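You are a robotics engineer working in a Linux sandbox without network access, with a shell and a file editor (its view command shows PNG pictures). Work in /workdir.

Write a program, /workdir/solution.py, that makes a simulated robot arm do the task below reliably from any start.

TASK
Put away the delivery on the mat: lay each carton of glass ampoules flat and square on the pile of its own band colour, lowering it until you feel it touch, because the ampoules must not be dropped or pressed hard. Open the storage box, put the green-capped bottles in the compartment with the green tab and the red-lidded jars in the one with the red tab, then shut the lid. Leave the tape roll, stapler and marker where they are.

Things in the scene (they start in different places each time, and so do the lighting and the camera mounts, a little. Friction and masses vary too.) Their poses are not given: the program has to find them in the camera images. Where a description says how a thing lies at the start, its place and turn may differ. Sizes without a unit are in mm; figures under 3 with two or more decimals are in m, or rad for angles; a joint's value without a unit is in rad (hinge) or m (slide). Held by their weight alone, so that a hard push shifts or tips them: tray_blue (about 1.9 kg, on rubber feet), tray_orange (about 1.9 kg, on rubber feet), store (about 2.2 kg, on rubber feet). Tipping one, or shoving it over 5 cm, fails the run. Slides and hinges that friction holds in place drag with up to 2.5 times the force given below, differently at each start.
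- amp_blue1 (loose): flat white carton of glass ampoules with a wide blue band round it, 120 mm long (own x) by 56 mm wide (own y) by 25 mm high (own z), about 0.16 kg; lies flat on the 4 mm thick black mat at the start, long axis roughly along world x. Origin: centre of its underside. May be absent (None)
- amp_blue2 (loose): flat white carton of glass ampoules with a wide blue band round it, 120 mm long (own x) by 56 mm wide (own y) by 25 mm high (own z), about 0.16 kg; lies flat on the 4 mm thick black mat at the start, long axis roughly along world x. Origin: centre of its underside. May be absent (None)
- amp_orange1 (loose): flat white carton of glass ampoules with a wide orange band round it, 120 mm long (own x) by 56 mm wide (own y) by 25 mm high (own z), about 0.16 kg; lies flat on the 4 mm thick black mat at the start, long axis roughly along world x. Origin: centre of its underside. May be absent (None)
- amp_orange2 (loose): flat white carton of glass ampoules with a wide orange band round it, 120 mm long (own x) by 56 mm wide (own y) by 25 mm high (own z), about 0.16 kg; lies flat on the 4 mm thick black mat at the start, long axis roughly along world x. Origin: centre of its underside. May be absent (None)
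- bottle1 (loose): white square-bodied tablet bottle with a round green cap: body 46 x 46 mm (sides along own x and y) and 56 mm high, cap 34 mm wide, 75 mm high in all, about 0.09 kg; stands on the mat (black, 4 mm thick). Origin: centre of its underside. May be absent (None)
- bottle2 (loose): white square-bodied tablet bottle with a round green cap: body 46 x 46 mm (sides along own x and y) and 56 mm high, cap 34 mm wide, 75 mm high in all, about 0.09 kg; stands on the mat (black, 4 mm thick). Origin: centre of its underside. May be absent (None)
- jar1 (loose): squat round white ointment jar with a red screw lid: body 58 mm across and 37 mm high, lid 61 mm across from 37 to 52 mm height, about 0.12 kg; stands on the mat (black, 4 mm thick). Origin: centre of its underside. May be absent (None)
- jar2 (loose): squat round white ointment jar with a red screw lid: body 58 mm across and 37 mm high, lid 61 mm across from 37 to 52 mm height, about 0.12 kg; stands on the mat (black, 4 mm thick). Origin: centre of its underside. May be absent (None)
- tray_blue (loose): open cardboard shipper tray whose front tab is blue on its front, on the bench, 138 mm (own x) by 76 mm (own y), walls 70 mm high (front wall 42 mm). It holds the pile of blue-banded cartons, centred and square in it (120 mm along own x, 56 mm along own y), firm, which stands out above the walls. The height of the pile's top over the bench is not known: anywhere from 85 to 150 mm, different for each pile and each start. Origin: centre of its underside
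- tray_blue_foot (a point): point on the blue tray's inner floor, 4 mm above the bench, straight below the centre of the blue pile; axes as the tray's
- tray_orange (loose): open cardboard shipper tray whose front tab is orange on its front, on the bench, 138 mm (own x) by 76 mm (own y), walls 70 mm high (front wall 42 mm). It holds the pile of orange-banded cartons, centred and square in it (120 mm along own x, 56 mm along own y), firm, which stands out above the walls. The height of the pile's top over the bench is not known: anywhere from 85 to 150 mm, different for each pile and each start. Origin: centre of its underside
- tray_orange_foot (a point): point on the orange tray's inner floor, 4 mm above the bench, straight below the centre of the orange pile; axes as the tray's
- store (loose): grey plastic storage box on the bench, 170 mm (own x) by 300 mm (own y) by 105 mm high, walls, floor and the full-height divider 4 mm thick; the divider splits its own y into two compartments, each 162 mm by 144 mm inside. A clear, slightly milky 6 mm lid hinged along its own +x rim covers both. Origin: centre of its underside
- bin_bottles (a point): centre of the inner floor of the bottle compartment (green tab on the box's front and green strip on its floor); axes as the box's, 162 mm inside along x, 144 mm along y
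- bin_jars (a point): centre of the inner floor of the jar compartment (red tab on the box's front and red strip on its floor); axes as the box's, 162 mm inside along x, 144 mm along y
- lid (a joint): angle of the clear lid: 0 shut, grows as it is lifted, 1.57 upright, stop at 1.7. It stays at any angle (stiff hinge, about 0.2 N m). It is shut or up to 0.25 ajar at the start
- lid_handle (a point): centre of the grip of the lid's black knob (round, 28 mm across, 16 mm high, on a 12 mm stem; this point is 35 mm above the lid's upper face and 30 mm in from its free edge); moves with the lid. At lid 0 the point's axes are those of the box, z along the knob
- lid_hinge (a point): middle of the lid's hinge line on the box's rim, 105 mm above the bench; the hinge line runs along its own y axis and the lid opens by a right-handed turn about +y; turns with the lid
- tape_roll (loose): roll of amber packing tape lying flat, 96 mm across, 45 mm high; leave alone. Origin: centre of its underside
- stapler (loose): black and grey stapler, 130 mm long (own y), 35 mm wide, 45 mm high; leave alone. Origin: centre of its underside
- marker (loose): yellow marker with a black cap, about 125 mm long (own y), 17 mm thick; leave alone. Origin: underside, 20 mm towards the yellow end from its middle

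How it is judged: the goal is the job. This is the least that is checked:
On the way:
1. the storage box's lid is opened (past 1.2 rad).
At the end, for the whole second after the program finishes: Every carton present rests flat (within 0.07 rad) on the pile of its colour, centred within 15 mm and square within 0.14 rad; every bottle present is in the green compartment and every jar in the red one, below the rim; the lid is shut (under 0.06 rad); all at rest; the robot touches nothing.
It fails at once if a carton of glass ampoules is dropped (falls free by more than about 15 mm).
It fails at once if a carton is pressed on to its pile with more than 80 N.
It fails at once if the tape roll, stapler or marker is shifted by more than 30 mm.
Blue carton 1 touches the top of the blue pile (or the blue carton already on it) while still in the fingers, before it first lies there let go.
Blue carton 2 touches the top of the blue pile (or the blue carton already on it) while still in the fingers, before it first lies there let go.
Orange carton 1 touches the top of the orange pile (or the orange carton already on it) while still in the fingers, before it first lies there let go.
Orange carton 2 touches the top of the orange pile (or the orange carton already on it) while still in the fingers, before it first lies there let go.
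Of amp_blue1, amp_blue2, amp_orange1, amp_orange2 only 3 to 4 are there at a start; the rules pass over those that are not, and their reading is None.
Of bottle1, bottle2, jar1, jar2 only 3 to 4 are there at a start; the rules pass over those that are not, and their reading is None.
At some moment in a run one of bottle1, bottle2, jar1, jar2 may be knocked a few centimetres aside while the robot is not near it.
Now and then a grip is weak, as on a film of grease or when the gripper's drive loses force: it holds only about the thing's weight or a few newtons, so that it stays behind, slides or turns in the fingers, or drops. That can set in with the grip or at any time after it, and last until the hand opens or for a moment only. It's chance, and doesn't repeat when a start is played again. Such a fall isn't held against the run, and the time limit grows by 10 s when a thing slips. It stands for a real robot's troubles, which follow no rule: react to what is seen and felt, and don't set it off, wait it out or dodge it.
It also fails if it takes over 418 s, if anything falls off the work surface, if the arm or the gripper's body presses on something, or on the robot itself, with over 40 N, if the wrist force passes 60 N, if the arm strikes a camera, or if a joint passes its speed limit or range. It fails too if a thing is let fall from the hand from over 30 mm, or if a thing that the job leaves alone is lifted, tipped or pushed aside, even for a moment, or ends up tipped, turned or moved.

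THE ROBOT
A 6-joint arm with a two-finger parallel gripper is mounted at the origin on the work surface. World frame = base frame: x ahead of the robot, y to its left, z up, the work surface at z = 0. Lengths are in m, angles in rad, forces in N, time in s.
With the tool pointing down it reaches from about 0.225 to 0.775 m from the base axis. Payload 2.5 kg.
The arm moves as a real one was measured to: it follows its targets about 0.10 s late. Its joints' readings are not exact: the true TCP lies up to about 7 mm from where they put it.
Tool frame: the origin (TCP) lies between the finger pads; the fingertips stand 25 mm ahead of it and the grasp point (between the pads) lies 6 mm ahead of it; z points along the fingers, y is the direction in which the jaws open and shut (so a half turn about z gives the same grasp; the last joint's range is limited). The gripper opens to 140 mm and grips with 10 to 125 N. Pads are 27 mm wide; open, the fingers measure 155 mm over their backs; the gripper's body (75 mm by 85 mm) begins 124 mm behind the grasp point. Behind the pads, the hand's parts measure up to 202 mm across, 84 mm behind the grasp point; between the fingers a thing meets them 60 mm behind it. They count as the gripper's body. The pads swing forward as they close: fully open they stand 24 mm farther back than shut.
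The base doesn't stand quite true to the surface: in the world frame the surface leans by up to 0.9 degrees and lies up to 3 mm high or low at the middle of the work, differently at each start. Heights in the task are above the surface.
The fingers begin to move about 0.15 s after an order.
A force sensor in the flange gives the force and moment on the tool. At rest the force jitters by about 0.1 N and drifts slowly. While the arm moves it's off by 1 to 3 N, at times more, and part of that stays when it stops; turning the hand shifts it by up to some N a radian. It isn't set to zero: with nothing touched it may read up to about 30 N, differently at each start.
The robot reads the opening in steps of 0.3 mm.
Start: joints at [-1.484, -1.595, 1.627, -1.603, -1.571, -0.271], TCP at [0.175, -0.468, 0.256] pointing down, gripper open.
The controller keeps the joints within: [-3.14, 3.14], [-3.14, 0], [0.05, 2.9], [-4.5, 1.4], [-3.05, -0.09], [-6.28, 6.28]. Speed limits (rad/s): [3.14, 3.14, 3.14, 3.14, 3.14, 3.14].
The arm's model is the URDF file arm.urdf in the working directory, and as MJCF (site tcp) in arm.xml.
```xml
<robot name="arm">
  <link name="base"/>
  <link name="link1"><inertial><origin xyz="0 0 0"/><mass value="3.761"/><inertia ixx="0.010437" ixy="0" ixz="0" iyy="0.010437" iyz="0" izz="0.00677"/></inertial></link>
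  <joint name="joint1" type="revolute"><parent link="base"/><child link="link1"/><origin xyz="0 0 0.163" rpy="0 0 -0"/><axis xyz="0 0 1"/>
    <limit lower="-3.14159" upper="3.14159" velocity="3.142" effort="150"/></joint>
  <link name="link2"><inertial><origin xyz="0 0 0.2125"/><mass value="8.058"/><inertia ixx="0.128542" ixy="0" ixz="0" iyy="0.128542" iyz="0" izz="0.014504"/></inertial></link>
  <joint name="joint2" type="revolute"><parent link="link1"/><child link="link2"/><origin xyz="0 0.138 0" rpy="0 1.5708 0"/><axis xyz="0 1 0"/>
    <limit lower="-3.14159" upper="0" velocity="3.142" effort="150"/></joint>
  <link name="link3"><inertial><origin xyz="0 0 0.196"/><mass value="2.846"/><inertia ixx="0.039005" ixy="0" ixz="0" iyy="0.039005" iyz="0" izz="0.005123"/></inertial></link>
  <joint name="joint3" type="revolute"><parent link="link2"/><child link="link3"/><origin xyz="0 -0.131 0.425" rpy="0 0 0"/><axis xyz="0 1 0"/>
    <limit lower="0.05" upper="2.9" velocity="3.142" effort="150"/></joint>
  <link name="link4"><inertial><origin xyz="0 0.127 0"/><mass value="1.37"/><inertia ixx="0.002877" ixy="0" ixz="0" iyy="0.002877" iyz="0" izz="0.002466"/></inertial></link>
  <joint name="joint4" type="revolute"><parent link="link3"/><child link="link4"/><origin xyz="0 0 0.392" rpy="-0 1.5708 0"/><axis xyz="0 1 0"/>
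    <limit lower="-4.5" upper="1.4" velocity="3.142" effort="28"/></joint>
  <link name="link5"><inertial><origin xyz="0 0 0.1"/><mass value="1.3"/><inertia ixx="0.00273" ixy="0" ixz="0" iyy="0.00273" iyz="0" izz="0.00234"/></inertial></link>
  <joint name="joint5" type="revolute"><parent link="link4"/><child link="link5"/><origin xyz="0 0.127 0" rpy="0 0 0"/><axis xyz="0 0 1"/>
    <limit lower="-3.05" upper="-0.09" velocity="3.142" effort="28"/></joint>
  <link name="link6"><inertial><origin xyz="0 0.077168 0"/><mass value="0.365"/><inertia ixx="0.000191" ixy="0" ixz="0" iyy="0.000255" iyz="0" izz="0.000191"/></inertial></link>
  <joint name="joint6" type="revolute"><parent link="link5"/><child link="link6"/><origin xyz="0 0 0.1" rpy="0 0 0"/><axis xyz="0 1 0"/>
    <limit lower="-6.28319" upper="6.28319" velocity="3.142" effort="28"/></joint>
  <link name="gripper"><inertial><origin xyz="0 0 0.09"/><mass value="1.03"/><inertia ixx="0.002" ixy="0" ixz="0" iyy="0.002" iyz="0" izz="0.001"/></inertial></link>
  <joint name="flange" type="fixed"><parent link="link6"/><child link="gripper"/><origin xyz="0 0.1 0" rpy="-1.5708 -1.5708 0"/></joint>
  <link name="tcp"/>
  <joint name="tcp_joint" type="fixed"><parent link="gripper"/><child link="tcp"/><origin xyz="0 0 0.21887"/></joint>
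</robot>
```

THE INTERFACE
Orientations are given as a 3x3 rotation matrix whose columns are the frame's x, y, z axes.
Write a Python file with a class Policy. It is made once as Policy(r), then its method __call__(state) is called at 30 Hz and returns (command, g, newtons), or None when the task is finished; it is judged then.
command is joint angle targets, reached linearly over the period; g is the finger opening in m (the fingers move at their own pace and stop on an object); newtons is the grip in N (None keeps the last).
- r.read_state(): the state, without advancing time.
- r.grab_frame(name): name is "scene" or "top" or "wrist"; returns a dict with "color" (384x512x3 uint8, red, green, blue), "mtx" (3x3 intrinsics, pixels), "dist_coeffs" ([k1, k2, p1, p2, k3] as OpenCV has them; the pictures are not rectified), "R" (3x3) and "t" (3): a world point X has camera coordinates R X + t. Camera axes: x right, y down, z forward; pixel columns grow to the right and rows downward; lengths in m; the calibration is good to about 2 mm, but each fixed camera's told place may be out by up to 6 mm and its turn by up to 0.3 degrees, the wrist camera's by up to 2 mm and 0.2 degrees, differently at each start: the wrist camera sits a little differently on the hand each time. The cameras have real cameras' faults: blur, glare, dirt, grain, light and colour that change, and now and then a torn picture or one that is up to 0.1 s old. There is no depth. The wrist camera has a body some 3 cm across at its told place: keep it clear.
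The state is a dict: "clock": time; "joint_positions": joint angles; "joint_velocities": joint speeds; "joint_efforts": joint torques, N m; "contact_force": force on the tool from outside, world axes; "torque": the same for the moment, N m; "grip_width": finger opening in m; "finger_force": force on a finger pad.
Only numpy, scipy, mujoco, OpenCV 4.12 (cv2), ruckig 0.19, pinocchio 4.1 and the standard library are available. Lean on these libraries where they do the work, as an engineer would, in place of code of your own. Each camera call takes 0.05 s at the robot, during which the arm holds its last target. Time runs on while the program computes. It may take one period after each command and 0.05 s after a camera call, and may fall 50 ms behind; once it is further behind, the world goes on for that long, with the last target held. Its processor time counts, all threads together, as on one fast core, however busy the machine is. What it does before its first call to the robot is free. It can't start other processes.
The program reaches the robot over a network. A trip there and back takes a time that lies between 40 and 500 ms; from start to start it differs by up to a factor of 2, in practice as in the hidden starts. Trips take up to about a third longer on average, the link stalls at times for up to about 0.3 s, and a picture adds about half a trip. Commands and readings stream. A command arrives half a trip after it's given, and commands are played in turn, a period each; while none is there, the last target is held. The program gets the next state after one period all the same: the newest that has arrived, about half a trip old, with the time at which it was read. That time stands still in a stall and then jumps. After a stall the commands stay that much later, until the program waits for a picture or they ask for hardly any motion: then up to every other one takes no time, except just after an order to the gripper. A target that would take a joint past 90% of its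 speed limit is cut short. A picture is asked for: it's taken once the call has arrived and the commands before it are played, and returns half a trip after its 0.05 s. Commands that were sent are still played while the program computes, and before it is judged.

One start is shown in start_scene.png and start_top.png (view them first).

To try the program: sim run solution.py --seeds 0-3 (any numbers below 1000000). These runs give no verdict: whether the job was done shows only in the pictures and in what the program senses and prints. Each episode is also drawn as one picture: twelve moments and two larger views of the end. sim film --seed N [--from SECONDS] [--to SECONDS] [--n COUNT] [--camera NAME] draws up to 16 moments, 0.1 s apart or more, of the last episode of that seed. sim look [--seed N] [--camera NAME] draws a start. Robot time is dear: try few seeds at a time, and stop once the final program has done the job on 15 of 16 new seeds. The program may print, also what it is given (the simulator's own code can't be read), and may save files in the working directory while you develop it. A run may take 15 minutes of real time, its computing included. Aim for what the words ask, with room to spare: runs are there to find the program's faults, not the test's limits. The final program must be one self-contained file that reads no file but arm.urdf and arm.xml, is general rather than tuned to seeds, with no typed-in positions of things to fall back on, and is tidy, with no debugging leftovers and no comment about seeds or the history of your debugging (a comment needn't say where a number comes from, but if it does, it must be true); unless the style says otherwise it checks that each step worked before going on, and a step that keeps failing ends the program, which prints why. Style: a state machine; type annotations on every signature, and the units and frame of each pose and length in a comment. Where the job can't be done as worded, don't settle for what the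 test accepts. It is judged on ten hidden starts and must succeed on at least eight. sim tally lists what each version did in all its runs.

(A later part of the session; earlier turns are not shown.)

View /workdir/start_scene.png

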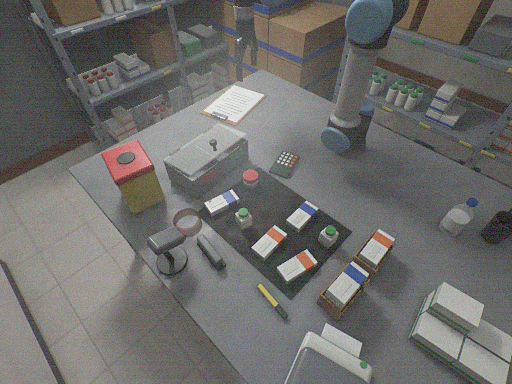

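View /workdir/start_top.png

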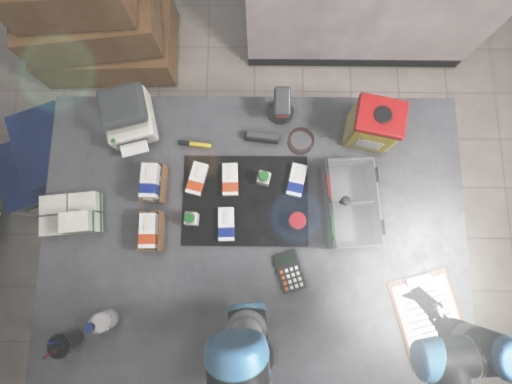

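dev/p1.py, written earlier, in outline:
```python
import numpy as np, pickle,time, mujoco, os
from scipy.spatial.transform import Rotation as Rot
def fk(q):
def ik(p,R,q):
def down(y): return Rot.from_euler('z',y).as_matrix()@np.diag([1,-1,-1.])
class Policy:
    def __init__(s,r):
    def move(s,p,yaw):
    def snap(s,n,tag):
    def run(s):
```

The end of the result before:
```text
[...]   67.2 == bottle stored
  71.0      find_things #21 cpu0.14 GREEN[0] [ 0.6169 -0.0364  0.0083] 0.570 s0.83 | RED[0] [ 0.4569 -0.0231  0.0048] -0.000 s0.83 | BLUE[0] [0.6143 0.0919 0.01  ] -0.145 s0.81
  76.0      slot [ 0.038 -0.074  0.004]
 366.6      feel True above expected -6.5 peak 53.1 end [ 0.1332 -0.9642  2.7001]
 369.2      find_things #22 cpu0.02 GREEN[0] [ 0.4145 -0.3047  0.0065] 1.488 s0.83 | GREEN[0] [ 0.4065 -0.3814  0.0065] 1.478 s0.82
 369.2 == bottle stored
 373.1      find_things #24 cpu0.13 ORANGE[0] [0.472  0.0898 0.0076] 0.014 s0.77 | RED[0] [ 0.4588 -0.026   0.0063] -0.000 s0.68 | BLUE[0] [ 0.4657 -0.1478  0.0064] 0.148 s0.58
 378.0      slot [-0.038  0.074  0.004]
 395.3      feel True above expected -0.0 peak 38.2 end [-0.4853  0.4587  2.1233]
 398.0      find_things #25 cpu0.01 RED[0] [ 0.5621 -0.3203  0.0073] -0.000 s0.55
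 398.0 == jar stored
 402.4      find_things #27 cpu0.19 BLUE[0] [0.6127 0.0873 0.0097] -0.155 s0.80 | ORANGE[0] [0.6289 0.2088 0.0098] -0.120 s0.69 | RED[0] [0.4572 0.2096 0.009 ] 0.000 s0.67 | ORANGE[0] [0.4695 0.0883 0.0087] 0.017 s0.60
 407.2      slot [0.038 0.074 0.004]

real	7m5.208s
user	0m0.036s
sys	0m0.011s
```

```bash
cd /workdir; cat > dev/tr.py <<'E'
import pickle,sys,numpy as np
from p1 import fk
np.set_printoptions(precision=2,suppress=True,linewidth=170)
fr,log=pickle.load(open(f'data/r{sys.argv[1]}.pkl','rb'))
a,b,k=float(sys.argv[2]),float(sys.argv[3]),int(sys.argv[4])
L=[l for l in log if a<=l[0]['clock']<=b]; F0=L[0][0]['contact_force']; T0=L[0][0]['torque']
for st,p,w in L[::k]:
    print(f"{st['clock']:.2f}",'cmd',p*1000,'lag',(fk(st['joint_positions'])[0]-p)*1000,'F',st['contact_force']-F0,'T',st['torque']-T0,f"w {st['grip_width']*1000:.1f} ff {st['finger_force']:.1f}")
E
python dev/tr.py 22465298 57.5 64.7 2; echo; python dev/tr.py 22465298 23.5 39 10
```

View /workdir/pics/film_6_7.png

```text
57.55 cmd [ 413.22 -304.91  170.79] lag [-0.05  0.52 20.98] F [0. 0. 0.] T [0. 0. 0.] w 45.3 ff 20.2
57.58 cmd [ 413.22 -304.91  162.83] lag [-0.07  0.22 28.89] F [0.17 0.32 0.45] T [ 0.04 -0.   -0.01] w 45.3 ff 20.2
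57.68 cmd [ 413.22 -304.91  154.88] lag [ 0.01 -0.04 35.3 ] F [0.97 0.38 0.6 ] T [ 0.07 -0.02 -0.01] w 45.3 ff 20.2
57.73 cmd [ 413.22 -304.91  146.92] lag [ 0.06 -0.07 40.74] F [0.4  0.37 0.18] T [ 0.07 -0.01 -0.  ] w 45.3 ff 20.2
57.80 cmd [ 413.22 -304.91  138.97] lag [-0.01  0.01 44.32] F [-0.08  0.16  1.  ] T [ 0.08  0.   -0.01] w 45.3 ff 20.2
57.87 cmd [ 413.22 -304.91  131.01] lag [ 0.09 -0.1  46.52] F [ 0.51 -0.38  0.66] T [ 0.06 -0.   -0.01] w 45.3 ff 20.2
57.94 cmd [ 413.22 -304.91  123.06] lag [ 0.03 -0.05 46.03] F [ 1.21 -0.07 -0.05] T [ 0.07 -0.01 -0.01] w 45.3 ff 20.2
58.01 cmd [ 413.22 -304.91  115.11] lag [ 0.    0.   46.04] F [ 0.35 -0.63 -0.26] T [ 0.06 -0.    0.  ] w 45.3 ff 20.2
58.08 cmd [ 413.22 -304.91  107.15] lag [-0.01  0.01 45.04] F [0.36 0.61 0.36] T [ 0.07 -0.01 -0.01] w 45.3 ff 20.2
58.15 cmd [ 413.22 -304.91   99.27] lag [-0.    0.02 44.99] F [-0.22  0.48 -0.47] T [ 0.06 -0.   -0.01] w 45.3 ff 20.2
58.21 cmd [ 413.22 -304.91   92.38] lag [-0.01  0.01 44.93] F [ 0.04  0.9  -0.14] T [ 0.08 -0.   -0.01] w 45.3 ff 20.2
58.27 cmd [ 413.22 -304.91   87.91] lag [-0.02  0.01 41.44] F [-0.05  0.39 -0.08] T [ 0.06 -0.01 -0.01] w 45.3 ff 20.2
58.33 cmd [ 413.22 -304.91   86.21] lag [-0.01  0.02 36.18] F [-0.18  0.27 -0.06] T [ 0.06 -0.01 -0.  ] w 45.3 ff 20.2
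58.38 cmd [ 413.22 -304.91   85.97] lag [-0.01  0.02 31.45] F [ 0.35 -0.46 -0.63] T [ 0.05 -0.   -0.  ] w 45.3 ff 20.2
58.48 cmd [ 413.22 -304.91   85.97] lag [-0.02  0.03 19.54] F [0.43 0.49 0.61] T [ 0.06 -0.01 -0.  ] w 45.3 ff 20.2
58.53 cmd [ 413.22 -304.91   85.97] lag [-0.05  0.06 12.85] F [ 0.71 -1.15  0.71] T [ 0.05 -0.02 -0.  ] w 45.3 ff 20.2
58.61 cmd [ 413.22 -304.91   85.97] lag [-0.14  0.18  5.87] F [ 0.58 -0.99 -0.77] T [ 0.06 -0.01 -0.01] w 45.3 ff 20.2
58.67 cmd [ 413.22 -304.91   85.97] lag [-0.16  0.2   2.51] F [ 0.37 -0.73 -0.75] T [ 0.06 -0.01 -0.01] w 45.3 ff 20.2
58.74 cmd [ 413.22 -304.91   85.97] lag [-0.15  0.16  0.43] F [-0.16  0.07 -0.83] T [ 0.06 -0.01 -0.01] w 45.3 ff 20.2
58.82 cmd [ 413.22 -304.91   85.97] lag [-0.11  0.12 -0.07] F [-0.1   0.3  -0.87] T [ 0.06 -0.01 -0.  ] w 45.3 ff 20.2
58.88 cmd [ 413.22 -304.91   85.97] lag [-0.07  0.09 -0.12] F [-0.2   0.51 -0.39] T [ 0.06 -0.   -0.01] w 45.3 ff 20.2
58.93 cmd [ 413.22 -304.91   85.97] lag [-0.06  0.06 -0.1 ] F [-0.15  0.58 -0.63] T [ 0.07  0.   -0.01] w 45.3 ff 20.2
59.00 cmd [ 413.22 -304.91   85.64] lag [-0.05  0.07  0.23] F [ 0.01  0.21 -0.57] T [ 0.07 -0.01 -0.01] w 45.3 ff 20.2
59.08 cmd [ 413.22 -304.91   84.97] lag [-0.06  0.06  0.9 ] F [-0.22  0.52 -0.29] T [ 0.06 -0.   -0.  ] w 45.3 ff 20.2
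59.14 cmd [ 413.22 -304.91   84.3 ] lag [-0.04  0.07  1.57] F [-0.24  0.63 -0.54] T [ 0.06  0.01 -0.01] w 45.3 ff 20.2
59.21 cmd [ 413.22 -304.91   83.64] lag [-0.04  0.06  2.24] F [-0.31  0.46 -0.51] T [ 0.07 -0.   -0.  ] w 45.3 ff 20.2
59.28 cmd [ 413.22 -304.91   82.97] lag [-0.05  0.07  2.9 ] F [-0.43  0.44 -0.42] T [ 0.07 -0.   -0.  ] w 45.3 ff 20.2
59.33 cmd [ 413.22 -304.91   82.3 ] lag [-0.03  0.05  3.51] F [-0.45  0.43 -0.38] T [ 0.07  0.   -0.01] w 45.3 ff 20.2
59.40 cmd [ 413.22 -304.91   81.64] lag [-0.04  0.04  3.68] F [-0.02  0.02 -0.02] T [ 0.07  0.   -0.01] w 45.3 ff 20.2
59.43 cmd [ 413.22 -304.91   80.97] lag [-0.05  0.05  4.09] F [ 0.65  0.27 -0.18] T [ 0.07 -0.01 -0.02] w 45.3 ff 20.2
59.54 cmd [ 413.22 -304.91   80.3 ] lag [-0.03  0.05  3.85] F [0.06 0.04 0.12] T [ 0.07 -0.   -0.01] w 45.3 ff 20.2
59.60 cmd [ 413.22 -304.91   79.64] lag [-0.04  0.06  3.95] F [0.6  0.18 0.8 ] T [ 0.08 -0.   -0.01] w 45.3 ff 20.2
59.67 cmd [ 413.22 -304.91   78.97] lag [-0.05  0.06  3.94] F [0.37 0.4  0.5 ] T [ 0.07 -0.02 -0.01] w 45.3 ff 20.2
59.73 cmd [ 413.22 -304.91   78.3 ] lag [-0.05  0.07  3.94] F [ 0.28 -0.42  0.44] T [ 0.05 -0.01 -0.01] w 45.3 ff 20.2
59.81 cmd [ 413.22 -304.91   77.64] lag [-0.05  0.07  3.86] F [ 0.53 -0.17  0.37] T [ 0.06 -0.   -0.01] w 45.3 ff 20.2
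59.86 cmd [ 413.22 -304.91   76.97] lag [-0.05  0.06  4.03] F [ 0.23 -0.45  0.31] T [ 0.06 -0.   -0.  ] w 45.3 ff 20.2
59.94 cmd [ 413.22 -304.91   76.3 ] lag [-0.04  0.06  3.86] F [ 0.63 -0.28  0.48] T [ 0.06 -0.01 -0.01] w 45.3 ff 20.2
59.98 cmd [ 413.22 -304.91   75.64] lag [-0.05  0.07  4.19] F [ 0.99 -0.03  0.36] T [ 0.06 -0.02 -0.  ] w 45.3 ff 20.2
60.08 cmd [ 413.22 -304.91   74.97] lag [-0.04  0.07  3.77] F [ 0.7  -0.4   0.11] T [ 0.05 -0.02 -0.01] w 45.3 ff 20.2
60.14 cmd [ 413.22 -304.91   74.3 ] lag [-0.05  0.07  3.86] F [ 0.36 -0.35  0.45] T [0.06 0.   0.  ] w 45.3 ff 20.2
60.21 cmd [ 413.22 -304.91   73.64] lag [-0.05  0.07  3.86] F [ 0.74 -0.15  0.38] T [ 0.06 -0.01 -0.  ] w 45.3 ff 20.2
60.27 cmd [ 413.22 -304.91   72.97] lag [-0.05  0.06  3.94] F [ 0.71  0.08 -0.39] T [ 0.05 -0.01 -0.01] w 45.3 ff 20.2
60.32 cmd [ 413.22 -304.91   72.3 ] lag [-0.05  0.07  4.1 ] F [0.62 0.15 0.56] T [ 0.07 -0.01 -0.01] w 45.3 ff 20.2
60.40 cmd [ 413.22 -304.91   71.64] lag [-0.05  0.06  3.94] F [-0.19  0.3   0.41] T [ 0.07 -0.   -0.  ] w 45.3 ff 20.2
60.47 cmd [ 413.22 -304.91   70.97] lag [-0.05  0.06  3.95] F [ 0.55  0.36 -0.02] T [ 0.06 -0.01 -0.01] w 45.3 ff 20.2
60.52 cmd [ 413.22 -304.91   70.3 ] lag [-0.05  0.05  4.11] F [ 0.21 -0.35 -0.38] T [ 0.05 -0.01  0.  ] w 45.3 ff 20.2
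60.52 cmd [ 413.22 -304.91   69.64] lag [-0.05  0.05  4.78] F [ 0.21 -0.35 -0.38] T [ 0.05 -0.01  0.  ] w 45.3 ff 20.2
60.52 cmd [ 413.22 -304.91   69.3 ] lag [-0.05  0.05  5.11] F [ 0.21 -0.35 -0.38] T [ 0.05 -0.01  0.  ] w 45.3 ff 20.2
60.74 cmd [ 413.22 -304.91   68.97] lag [-0.05  0.06  3.2 ] F [ 0.13 -0.11 -0.  ] T [ 0.06 -0.01 -0.  ] w 45.3 ff 20.2
60.82 cmd [ 413.22 -304.91   68.3 ] lag [-0.07  0.09  3.34] F [ 0.38 -0.52 -0.45] T [ 0.06 -0.01 -0.01] w 45.3 ff 20.2
60.88 cmd [ 413.22 -304.91   67.64] lag [-0.06  0.08  3.92] F [ 0.11  0.1  -0.29] T [ 0.06 -0.   -0.  ] w 45.3 ff 20.2
60.94 cmd [ 413.22 -304.91   66.97] lag [-0.04  0.04  4.33] F [ 0.33 -0.29 -0.11] T [ 0.06 -0.01 -0.  ] w 45.3 ff 20.2
61.02 cmd [ 413.22 -304.91   66.3 ] lag [-0.04  0.05  4.35] F [ 0.37 -0.51 -0.2 ] T [ 0.04 -0.01  0.  ] w 45.3 ff 20.2
61.07 cmd [ 413.22 -304.91   65.64] lag [-0.04  0.06  4.52] F [ 0.17 -0.94 -0.26] T [ 0.04 -0.01  0.  ] w 45.3 ff 20.2
61.14 cmd [ 413.22 -304.91   64.97] lag [-0.06  0.08  4.52] F [ 0.11 -0.63  0.04] T [0.05 0.   0.  ] w 45.3 ff 20.2
61.19 cmd [ 413.22 -304.91   64.3 ] lag [-0.05  0.06  4.83] F [-0.32 -0.15 -0.01] T [ 0.05 -0.   -0.  ] w 45.3 ff 20.2
61.23 cmd [ 413.22 -304.91   63.97] lag [-0.04  0.05  4.83] F [-0.14 -0.51 -0.77] T [0.05 0.   0.  ] w 45.3 ff 20.2
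61.34 cmd [ 413.22 -304.91   63.3 ] lag [-0.04  0.07  4.44] F [ 0.44 -0.51  0.24] T [ 0.06 -0.02 -0.  ] w 45.3 ff 20.2
61.40 cmd [ 413.22 -304.91   62.64] lag [-0.05  0.06  4.52] F [ 0.5  -0.23  0.43] T [ 0.07 -0.01 -0.01] w 45.3 ff 20.2
61.48 cmd [ 413.22 -304.91   61.97] lag [-0.06  0.06  4.45] F [ 0.93 -0.09 -0.22] T [ 0.06 -0.02 -0.01] w 45.3 ff 20.2
61.55 cmd [ 413.22 -304.91   61.3 ] lag [-0.05  0.07  4.36] F [ 0.94 -0.13  0.33] T [ 0.06 -0.01 -0.01] w 45.3 ff 20.2
61.61 cmd [ 413.22 -304.91   60.64] lag [-0.05  0.05  4.45] F [ 0.69  0.25 -0.73] T [ 0.07 -0.02 -0.01] w 45.3 ff 20.2
61.67 cmd [ 413.22 -304.91   59.97] lag [-0.04  0.07  4.44] F [ 0.31  0.13 -0.26] T [ 0.07 -0.   -0.  ] w 45.3 ff 20.2
61.73 cmd [ 413.22 -304.91   59.3 ] lag [-0.06  0.08  4.52] F [ 0.56 -0.32 -0.81] T [ 0.06 -0.02 -0.01] w 45.3 ff 20.2
61.81 cmd [ 413.22 -304.91   58.64] lag [-0.06  0.07  4.43] F [ 0.58 -0.31 -0.8 ] T [ 0.06 -0.02 -0.01] w 45.3 ff 20.2
61.86 cmd [ 413.22 -304.91   57.97] lag [-0.05  0.07  4.6 ] F [ 0.36 -0.09 -0.15] T [ 0.06 -0.01 -0.01] w 45.3 ff 20.2
61.91 cmd [ 413.22 -304.91   57.3 ] lag [-0.06  0.06  4.78] F [ 0.55 -0.29  0.82] T [ 0.06 -0.01 -0.  ] w 45.3 ff 20.2
62.00 cmd [ 413.22 -304.91   56.64] lag [-0.05  0.06  4.53] F [ 1.02 -0.05  0.46] T [ 0.06 -0.02 -0.01] w 45.3 ff 20.2
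62.07 cmd [ 413.22 -304.91   55.97] lag [-0.04  0.06  4.53] F [ 0.4   0.44 -0.17] T [ 0.06 -0.   -0.  ] w 45.3 ff 20.2
62.12 cmd [ 413.22 -304.91   55.3 ] lag [-0.05  0.07  4.69] F [ 0.65 -0.44  0.05] T [ 0.06 -0.02 -0.01] w 45.3 ff 20.2
62.21 cmd [ 413.22 -304.91   54.64] lag [-0.05  0.07  4.44] F [ 0.6  -0.08  0.81] T [ 0.07 -0.   -0.01] w 45.3 ff 20.2
62.27 cmd [ 413.22 -304.91   53.97] lag [-0.05  0.07  4.44] F [ 0.83 -0.24  0.16] T [ 0.05 -0.01 -0.01] w 45.3 ff 20.2
62.34 cmd [ 413.22 -304.91   53.3 ] lag [-0.05  0.06  4.45] F [ 0.56 -0.11 -0.69] T [ 0.05 -0.02 -0.02] w 45.3 ff 20.2
62.41 cmd [ 413.22 -304.91   52.64] lag [ 0.03 -0.    4.6 ] F [-0.99  1.37  8.68] T [ 0.59  0.42 -0.  ] w 45.3 ff 21.1
62.48 cmd [ 413.22 -304.91   52.83] lag [ 0.25 -0.27  4.21] F [-2.46  3.03 17.13] T [ 1.09  0.84 -0.01] w 45.3 ff 21.9
62.54 cmd [ 413.22 -304.91   54.04] lag [ 0.45 -0.51  2.85] F [-3.84  4.75 25.79] T [ 1.64  1.31 -0.01] w 45.3 ff 22.7
62.62 cmd [ 413.22 -304.91   55.83] lag [ 0.68 -0.8   0.9 ] F [-5.58  7.12 35.43] T [ 2.31  1.94 -0.01] w 45.3 ff 23.7
62.67 cmd [ 413.22 -304.91   57.04] lag [ 0.86 -1.03 -0.42] F [-6.62  8.7  44.  ] T [ 2.84  2.45 -0.  ] w 45.3 ff 24.4
62.73 cmd [ 413.22 -304.91   57.23] lag [ 1.01 -1.19 -0.76] F [-9.92 11.01 50.24] T [3.66 3.1  0.06] w 45.3 ff 24.8
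62.79 cmd [ 413.22 -304.91   57.23] lag [ 1.12 -1.35 -1.04] F [-8.45  9.46 50.43] T [ 3.23  2.88 -0.  ] w 45.3 ff 25.0
62.87 cmd [ 413.22 -304.91   57.23] lag [ 1.08 -1.43 -1.31] F [-8.9   8.5  49.47] T [ 2.97  2.89 -0.04] w 45.3 ff 25.1
62.94 cmd [ 413.22 -304.91   57.23] lag [ 0.98 -1.29 -0.99] F [-1.06 -0.59 21.13] T [-0.05  0.14 -0.04] w 45.3 ff 22.3
63.01 cmd [ 413.22 -304.91   57.23] lag [ 0.63 -0.84 -0.64] F [ 1.43 -1.33  4.67] T [-0.34 -0.3  -0.01] w 45.3 ff 20.8
63.05 cmd [ 413.22 -304.91   57.23] lag [ 0.26 -0.35 -0.45] F [ 0.7  -0.04  0.2 ] T [ 0.06 -0.02 -0.01] w 45.3 ff 20.5
63.15 cmd [ 413.22 -304.91   57.23] lag [-0.    0.02 -0.1 ] F [0.69 0.39 0.11] T [ 0.08 -0.   -0.01] w 45.3 ff 20.4
63.21 cmd [ 413.22 -304.91   57.23] lag [-0.02  0.02 -0.07] F [ 0.4   0.21 -0.12] T [ 0.08 -0.01 -0.01] w 45.3 ff 20.4
63.27 cmd [ 413.22 -304.91   57.23] lag [-0.04  0.06 -0.08] F [0.29 0.06 0.05] T [ 0.07 -0.02 -0.01] w 45.3 ff 20.4
63.32 cmd [ 413.22 -304.91   56.56] lag [-0.05  0.06  0.58] F [ 0.37 -0.07  0.32] T [ 0.07 -0.01 -0.01] w 45.3 ff 20.4
63.41 cmd [ 413.22 -304.91   55.9 ] lag [-0.05  0.06  1.24] F [0.62 0.02 0.36] T [ 0.07 -0.01 -0.01] w 45.3 ff 20.4
63.45 cmd [ 413.22 -304.91   55.23] lag [-0.06  0.07  1.91] F [0.73 0.12 0.23] T [ 0.06 -0.02 -0.01] w 45.3 ff 20.4
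63.55 cmd [ 413.22 -304.91   54.56] lag [-0.06  0.06  2.57] F [0.46 0.14 0.53] T [ 0.07 -0.02 -0.01] w 45.3 ff 20.4
63.58 cmd [ 413.22 -304.91   53.9 ] lag [-0.04  0.07  3.24] F [ 0.52 -0.03  0.36] T [ 0.07 -0.01 -0.01] w 45.3 ff 20.4
63.67 cmd [ 413.22 -304.91   53.23] lag [-0.04  0.04  3.77] F [0.64 0.69 0.27] T [ 0.07 -0.02 -0.01] w 45.3 ff 20.4
63.73 cmd [ 413.22 -304.91   52.56] lag [0.01 0.   4.1 ] F [-0.62  1.59  7.63] T [ 0.52  0.34 -0.01] w 45.3 ff 21.1
63.82 cmd [ 413.22 -304.91   52.8 ] lag [ 0.29 -0.33  3.62] F [-2.36  4.1  18.95] T [ 1.19  0.93 -0.01] w 45.3 ff 22.1
63.87 cmd [ 413.22 -304.91   54.16] lag [ 0.45 -0.52  2.14] F [-3.78  5.44 24.97] T [1.59 1.29 0.  ] w 45.3 ff 22.8
63.95 cmd [ 413.22 -304.91   55.88] lag [ 0.7  -0.83  0.25] F [-6.27  7.22 35.84] T [2.29 1.93 0.01] w 45.3 ff 23.9
64.02 cmd [ 413.22 -304.91   56.63] lag [ 0.9  -1.09 -0.65] F [-7.46  8.65 45.24] T [2.89 2.49 0.01] w 45.3 ff 24.7
64.08 cmd [ 413.22 -304.91   56.66] lag [ 1.1  -1.34 -0.8 ] F [-9.03 10.56 53.68] T [3.48 3.05 0.01] w 45.3 ff 25.5
64.15 cmd [ 413.22 -304.91   56.66] lag [ 1.16 -1.41 -0.75] F [-7.97  8.6  47.96] T [2.98 2.61 0.01] w 45.3 ff 24.9
64.21 cmd [ 413.22 -304.91   56.66] lag [ 1.08 -1.3  -0.49] F [-1.5   1.98 25.12] T [ 0.58  0.45 -0.  ] w 45.3 ff 22.8
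64.28 cmd [ 413.22 -304.91   56.66] lag [ 0.81 -0.97 -0.15] F [ 1.19 -0.9   5.94] T [-0.51 -0.49 -0.02] w 45.3 ff 21.0
64.34 cmd [ 413.22 -304.91   56.66] lag [ 0.29 -0.37  0.04] F [ 0.27 -1.06  1.56] T [-0.13 -0.13  0.  ] w 45.3 ff 20.6
64.40 cmd [ 413.22 -304.91   56.66] lag [ 0.11 -0.15  0.09] F [ 0.78 -1.11  0.74] T [-0.08 -0.11 -0.  ] w 45.3 ff 20.6
64.48 cmd [ 413.22 -304.91   56.66] lag [ 0.1  -0.12  0.1 ] F [ 0.69 -0.69  1.79] T [-0.1  -0.14 -0.01] w 45.3 ff 20.6
64.53 cmd [ 413.22 -304.91   56.66] lag [ 0.09 -0.11  0.1 ] F [ 1.02 -0.98  1.52] T [-0.11 -0.14 -0.01] w 45.3 ff 20.6
64.61 cmd [ 413.22 -304.91   56.66] lag [ 0.08 -0.1   0.1 ] F [ 0.68 -0.91  1.49] T [-0.11 -0.15 -0.01] w 45.3 ff 20.6
64.63 cmd [ 413.22 -304.91   56.66] lag [ 0.09 -0.11  0.1 ] F [ 0.86 -1.04  1.61] T [-0.12 -0.15 -0.  ] w 45.3 ff 20.6

23.53 cmd [ 486.92 -310.12  257.17] lag [-0.16 -2.42  0.17] F [0. 0. 0.] T [0. 0. 0.] w 140.1 ff 0.0
24.32 cmd [ 485.1  -307.1   241.11] lag [ 1.83 -3.02 16.07] F [ 0.68 -1.62  0.09] T [-0.12  0.   -0.  ] w 140.1 ff 0.0
24.64 cmd [ 484.46 -306.03  235.45] lag [ 1.21 -2.   10.43] F [-0.57 -1.28  1.63] T [-0.1   0.03 -0.  ] w 86.3 ff 0.0
24.99 cmd [ 484.46 -306.03  227.93] lag [-0.01  0.01  7.54] F [ 0.59 -1.53  1.58] T [-0.11  0.01 -0.01] w 54.9 ff 0.0
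25.33 cmd [ 484.46 -306.03  215.45] lag [ 0.08 -0.08 14.74] F [ 0.15 -0.27  1.29] T [-0.08  0.02 -0.01] w 54.9 ff 0.0
25.66 cmd [ 484.46 -306.03  215.45] lag [-0.04  0.04  0.09] F [-0.05 -1.96  0.75] T [-0.11  0.02  0.  ] w 54.9 ff 0.0
25.99 cmd [ 484.46 -306.03  212.01] lag [ 0.   -0.01  3.45] F [-0.44 -1.25  0.62] T [-0.11  0.02  0.  ] w 54.9 ff 0.0
26.31 cmd [ 484.46 -306.03  200.42] lag [ 0.07 -0.06 13.21] F [-0.05 -1.1   1.64] T [-0.1   0.03  0.  ] w 54.9 ff 0.0
26.65 cmd [ 484.46 -306.03  191.93] lag [-0.04  0.04  8.66] F [ 0.49 -1.79  0.89] T [-0.12  0.01 -0.  ] w 54.9 ff 0.0
26.98 cmd [ 484.46 -306.03  182.08] lag [-0.   -0.   11.72] F [-0.59 -1.56  0.72] T [-0.1   0.03  0.  ] w 54.9 ff 0.0
27.32 cmd [ 484.46 -306.03  180.45] lag [0.  0.  3.7] F [ 0.24 -1.36  1.03] T [-0.1   0.02 -0.  ] w 54.9 ff 0.0
27.62 cmd [ 484.46 -306.03  180.45] lag [-0.01  0.   -0.01] F [-0.3  -1.37  0.77] T [-0.11  0.03  0.  ] w 54.9 ff 0.0
27.98 cmd [ 484.46 -306.03  180.45] lag [-0.01 -0.   -0.02] F [-0.34 -1.17  0.53] T [-0.11  0.02 -0.  ] w 50.9 ff 0.0
28.33 cmd [ 484.46 -306.03  180.45] lag [-0.34  0.1  -0.11] F [-3.74  0.1   1.74] T [ 0.31  1.11 -0.03] w 26.9 ff 13.5
28.64 cmd [ 484.46 -306.03  180.45] lag [-0.35  0.1  -0.11] F [-3.35  0.15  1.8 ] T [ 0.31  1.12 -0.02] w 26.9 ff 13.5
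28.95 cmd [ 484.46 -306.03  180.45] lag [-0.34  0.11 -0.11] F [-3.61  0.18  1.71] T [ 0.31  1.12 -0.02] w 26.9 ff 13.5
29.32 cmd [ 484.46 -306.03  180.45] lag [-0.34  0.11 -0.12] F [-3.76  0.14  1.7 ] T [ 0.3   1.12 -0.02] w 26.9 ff 13.5
29.66 cmd [ 484.46 -306.03  180.45] lag [-0.34  0.1  -0.1 ] F [-3.77 -0.28  1.77] T [ 0.3   1.12 -0.03] w 26.9 ff 13.5
29.99 cmd [ 484.46 -306.03  180.45] lag [-0.34  0.1  -0.12] F [-3.82  0.25  1.68] T [ 0.31  1.11 -0.03] w 26.9 ff 13.5
30.32 cmd [ 484.46 -306.03  180.45] lag [-0.34  0.1  -0.1 ] F [-3.53  0.42  1.55] T [ 0.31  1.12 -0.03] w 26.9 ff 13.5
30.66 cmd [ 484.11 -309.49  186.95] lag [ 0.01  3.56 -6.6 ] F [-3.85  0.38  1.75] T [ 0.31  1.12 -0.03] w 26.9 ff 13.5
31.00 cmd [ 483.02 -320.42  203.54] lag [  0.73  11.83 -18.36] F [-3.17 -1.46 -3.53] T [-0.1   0.82  0.  ] w 26.9 ff 13.2
31.32 cmd [ 481.71 -333.5   218.48] lag [  0.98  14.57 -17.66] F [-2.56 -3.19 -4.77] T [-0.79  0.75  0.05] w 26.9 ff 13.0
31.67 cmd [ 480.21 -348.47  231.5 ] lag [  1.15  16.28 -15.31] F [-1.99 -4.58 -7.51] T [-1.27  0.47  0.05] w 26.9 ff 12.8
31.99 cmd [ 478.55 -365.07  242.35] lag [  1.49  19.21 -13.91] F [-1.25 -4.72 -9.74] T [-1.37  0.17  0.02] w 26.9 ff 12.7
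32.32 cmd [ 476.76 -382.99  250.82] lag [  1.8   21.48 -11.59] F [ -0.14  -3.27 -11.07] T [-1.03 -0.08  0.01] w 26.9 ff 12.6
32.63 cmd [ 474.87 -401.89  256.77] lag [ 2.13 23.8  -9.06] F [  1.13  -3.04 -10.6 ] T [-0.74 -0.39 -0.01] w 26.9 ff 12.4
32.99 cmd [ 472.92 -421.41  260.07] lag [ 2.24 23.43 -5.47] F [  2.6   -1.03 -11.7 ] T [-0.29 -0.77 -0.01] w 26.9 ff 12.3
33.32 cmd [ 470.94 -441.2   260.68] lag [ 2.47 24.49 -2.34] F [  3.11  -0.44 -10.75] T [ 0.19 -0.92 -0.02] w 26.9 ff 12.3
33.66 cmd [ 468.97 -460.89  258.57] lag [ 2.49 24.07  1.  ] F [ 2.31  1.31 -9.33] T [ 0.66 -0.88 -0.03] w 26.9 ff 12.3
34.00 cmd [ 467.06 -479.99  253.83] lag [ 2.47 23.06  4.18] F [ 2.28  2.37 -7.46] T [ 1.   -0.87 -0.03] w 26.9 ff 12.3
34.33 cmd [ 466.73 -483.31  252.72] lag [0.98 7.11 1.12] F [ 2.67  2.93 -5.91] T [ 1.18 -0.98 -0.04] w 26.9 ff 12.4
34.65 cmd [ 466.73 -483.31  252.72] lag [ 0.37  0.83 -0.83] F [ 3.12  2.85 -5.36] T [ 1.2  -1.01 -0.03] w 26.9 ff 12.4
34.98 cmd [ 466.73 -483.31  252.72] lag [ 0.39  0.83 -0.81] F [ 3.18  3.07 -5.38] T [ 1.19 -1.   -0.03] w 26.9 ff 12.4
35.33 cmd [ 466.73 -483.31  252.72] lag [ 0.39  0.85 -0.81] F [ 3.07  2.38 -5.19] T [ 1.19 -0.99 -0.03] w 26.9 ff 12.4
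35.67 cmd [ 466.73 -483.31  252.72] lag [ 0.37  0.83 -0.83] F [ 3.2   2.98 -5.42] T [ 1.19 -1.   -0.03] w 26.9 ff 12.4
35.99 cmd [ 466.73 -483.31  252.72] lag [ 0.37  0.83 -0.81] F [ 3.03  2.86 -5.79] T [ 1.19 -1.   -0.03] w 26.9 ff 12.4
36.33 cmd [ 466.73 -483.31  252.72] lag [ 0.38  0.84 -0.82] F [ 3.19  2.96 -5.39] T [ 1.18 -1.01 -0.03] w 26.9 ff 12.4
36.65 cmd [ 466.73 -483.31  252.72] lag [ 0.1   0.16 -0.3 ] F [-0.49 -1.64  0.68] T [-0.12  0.04  0.  ] w 41.0 ff 0.0
37.00 cmd [ 466.73 -483.31  266.22] lag [  0.01   0.01 -13.52] F [ 0.03 -0.65  0.59] T [-0.1   0.02 -0.01] w 54.9 ff 0.0
37.29 cmd [ 466.73 -483.31  309.16] lag [ -0.08   0.13 -50.65] F [ 0.21 -1.24 -0.79] T [-0.12  0.02 -0.  ] w 54.9 ff 0.0
37.62 cmd [ 466.73 -483.31  315.76] lag [  0.09  -0.13 -14.6 ] F [-0.69 -1.19  0.94] T [-0.12  0.03  0.01] w 54.9 ff 0.0
37.97 cmd [ 466.73 -483.31  328.61] lag [ -0.01   0.04 -15.15] F [-0.38 -1.17 -0.11] T [-0.12  0.02  0.  ] w 54.9 ff 0.0
38.33 cmd [ 466.73 -483.31  327.72] lag [ 0.03 -0.07  0.56] F [-0.21 -0.9   1.12] T [-0.1   0.02 -0.  ] w 54.9 ff 0.0
38.67 cmd [ 466.73 -483.31  327.72] lag [-0.01 -0.01 -0.  ] F [-0.2  -1.24  0.99] T [-0.1   0.03 -0.  ] w 116.9 ff 0.0
38.96 cmd [ 466.73 -483.31  327.72] lag [ 0.   -0.01 -0.01] F [-0.07 -1.21  0.52] T [-0.11  0.03 -0.  ] w 140.1 ff 0.0
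```

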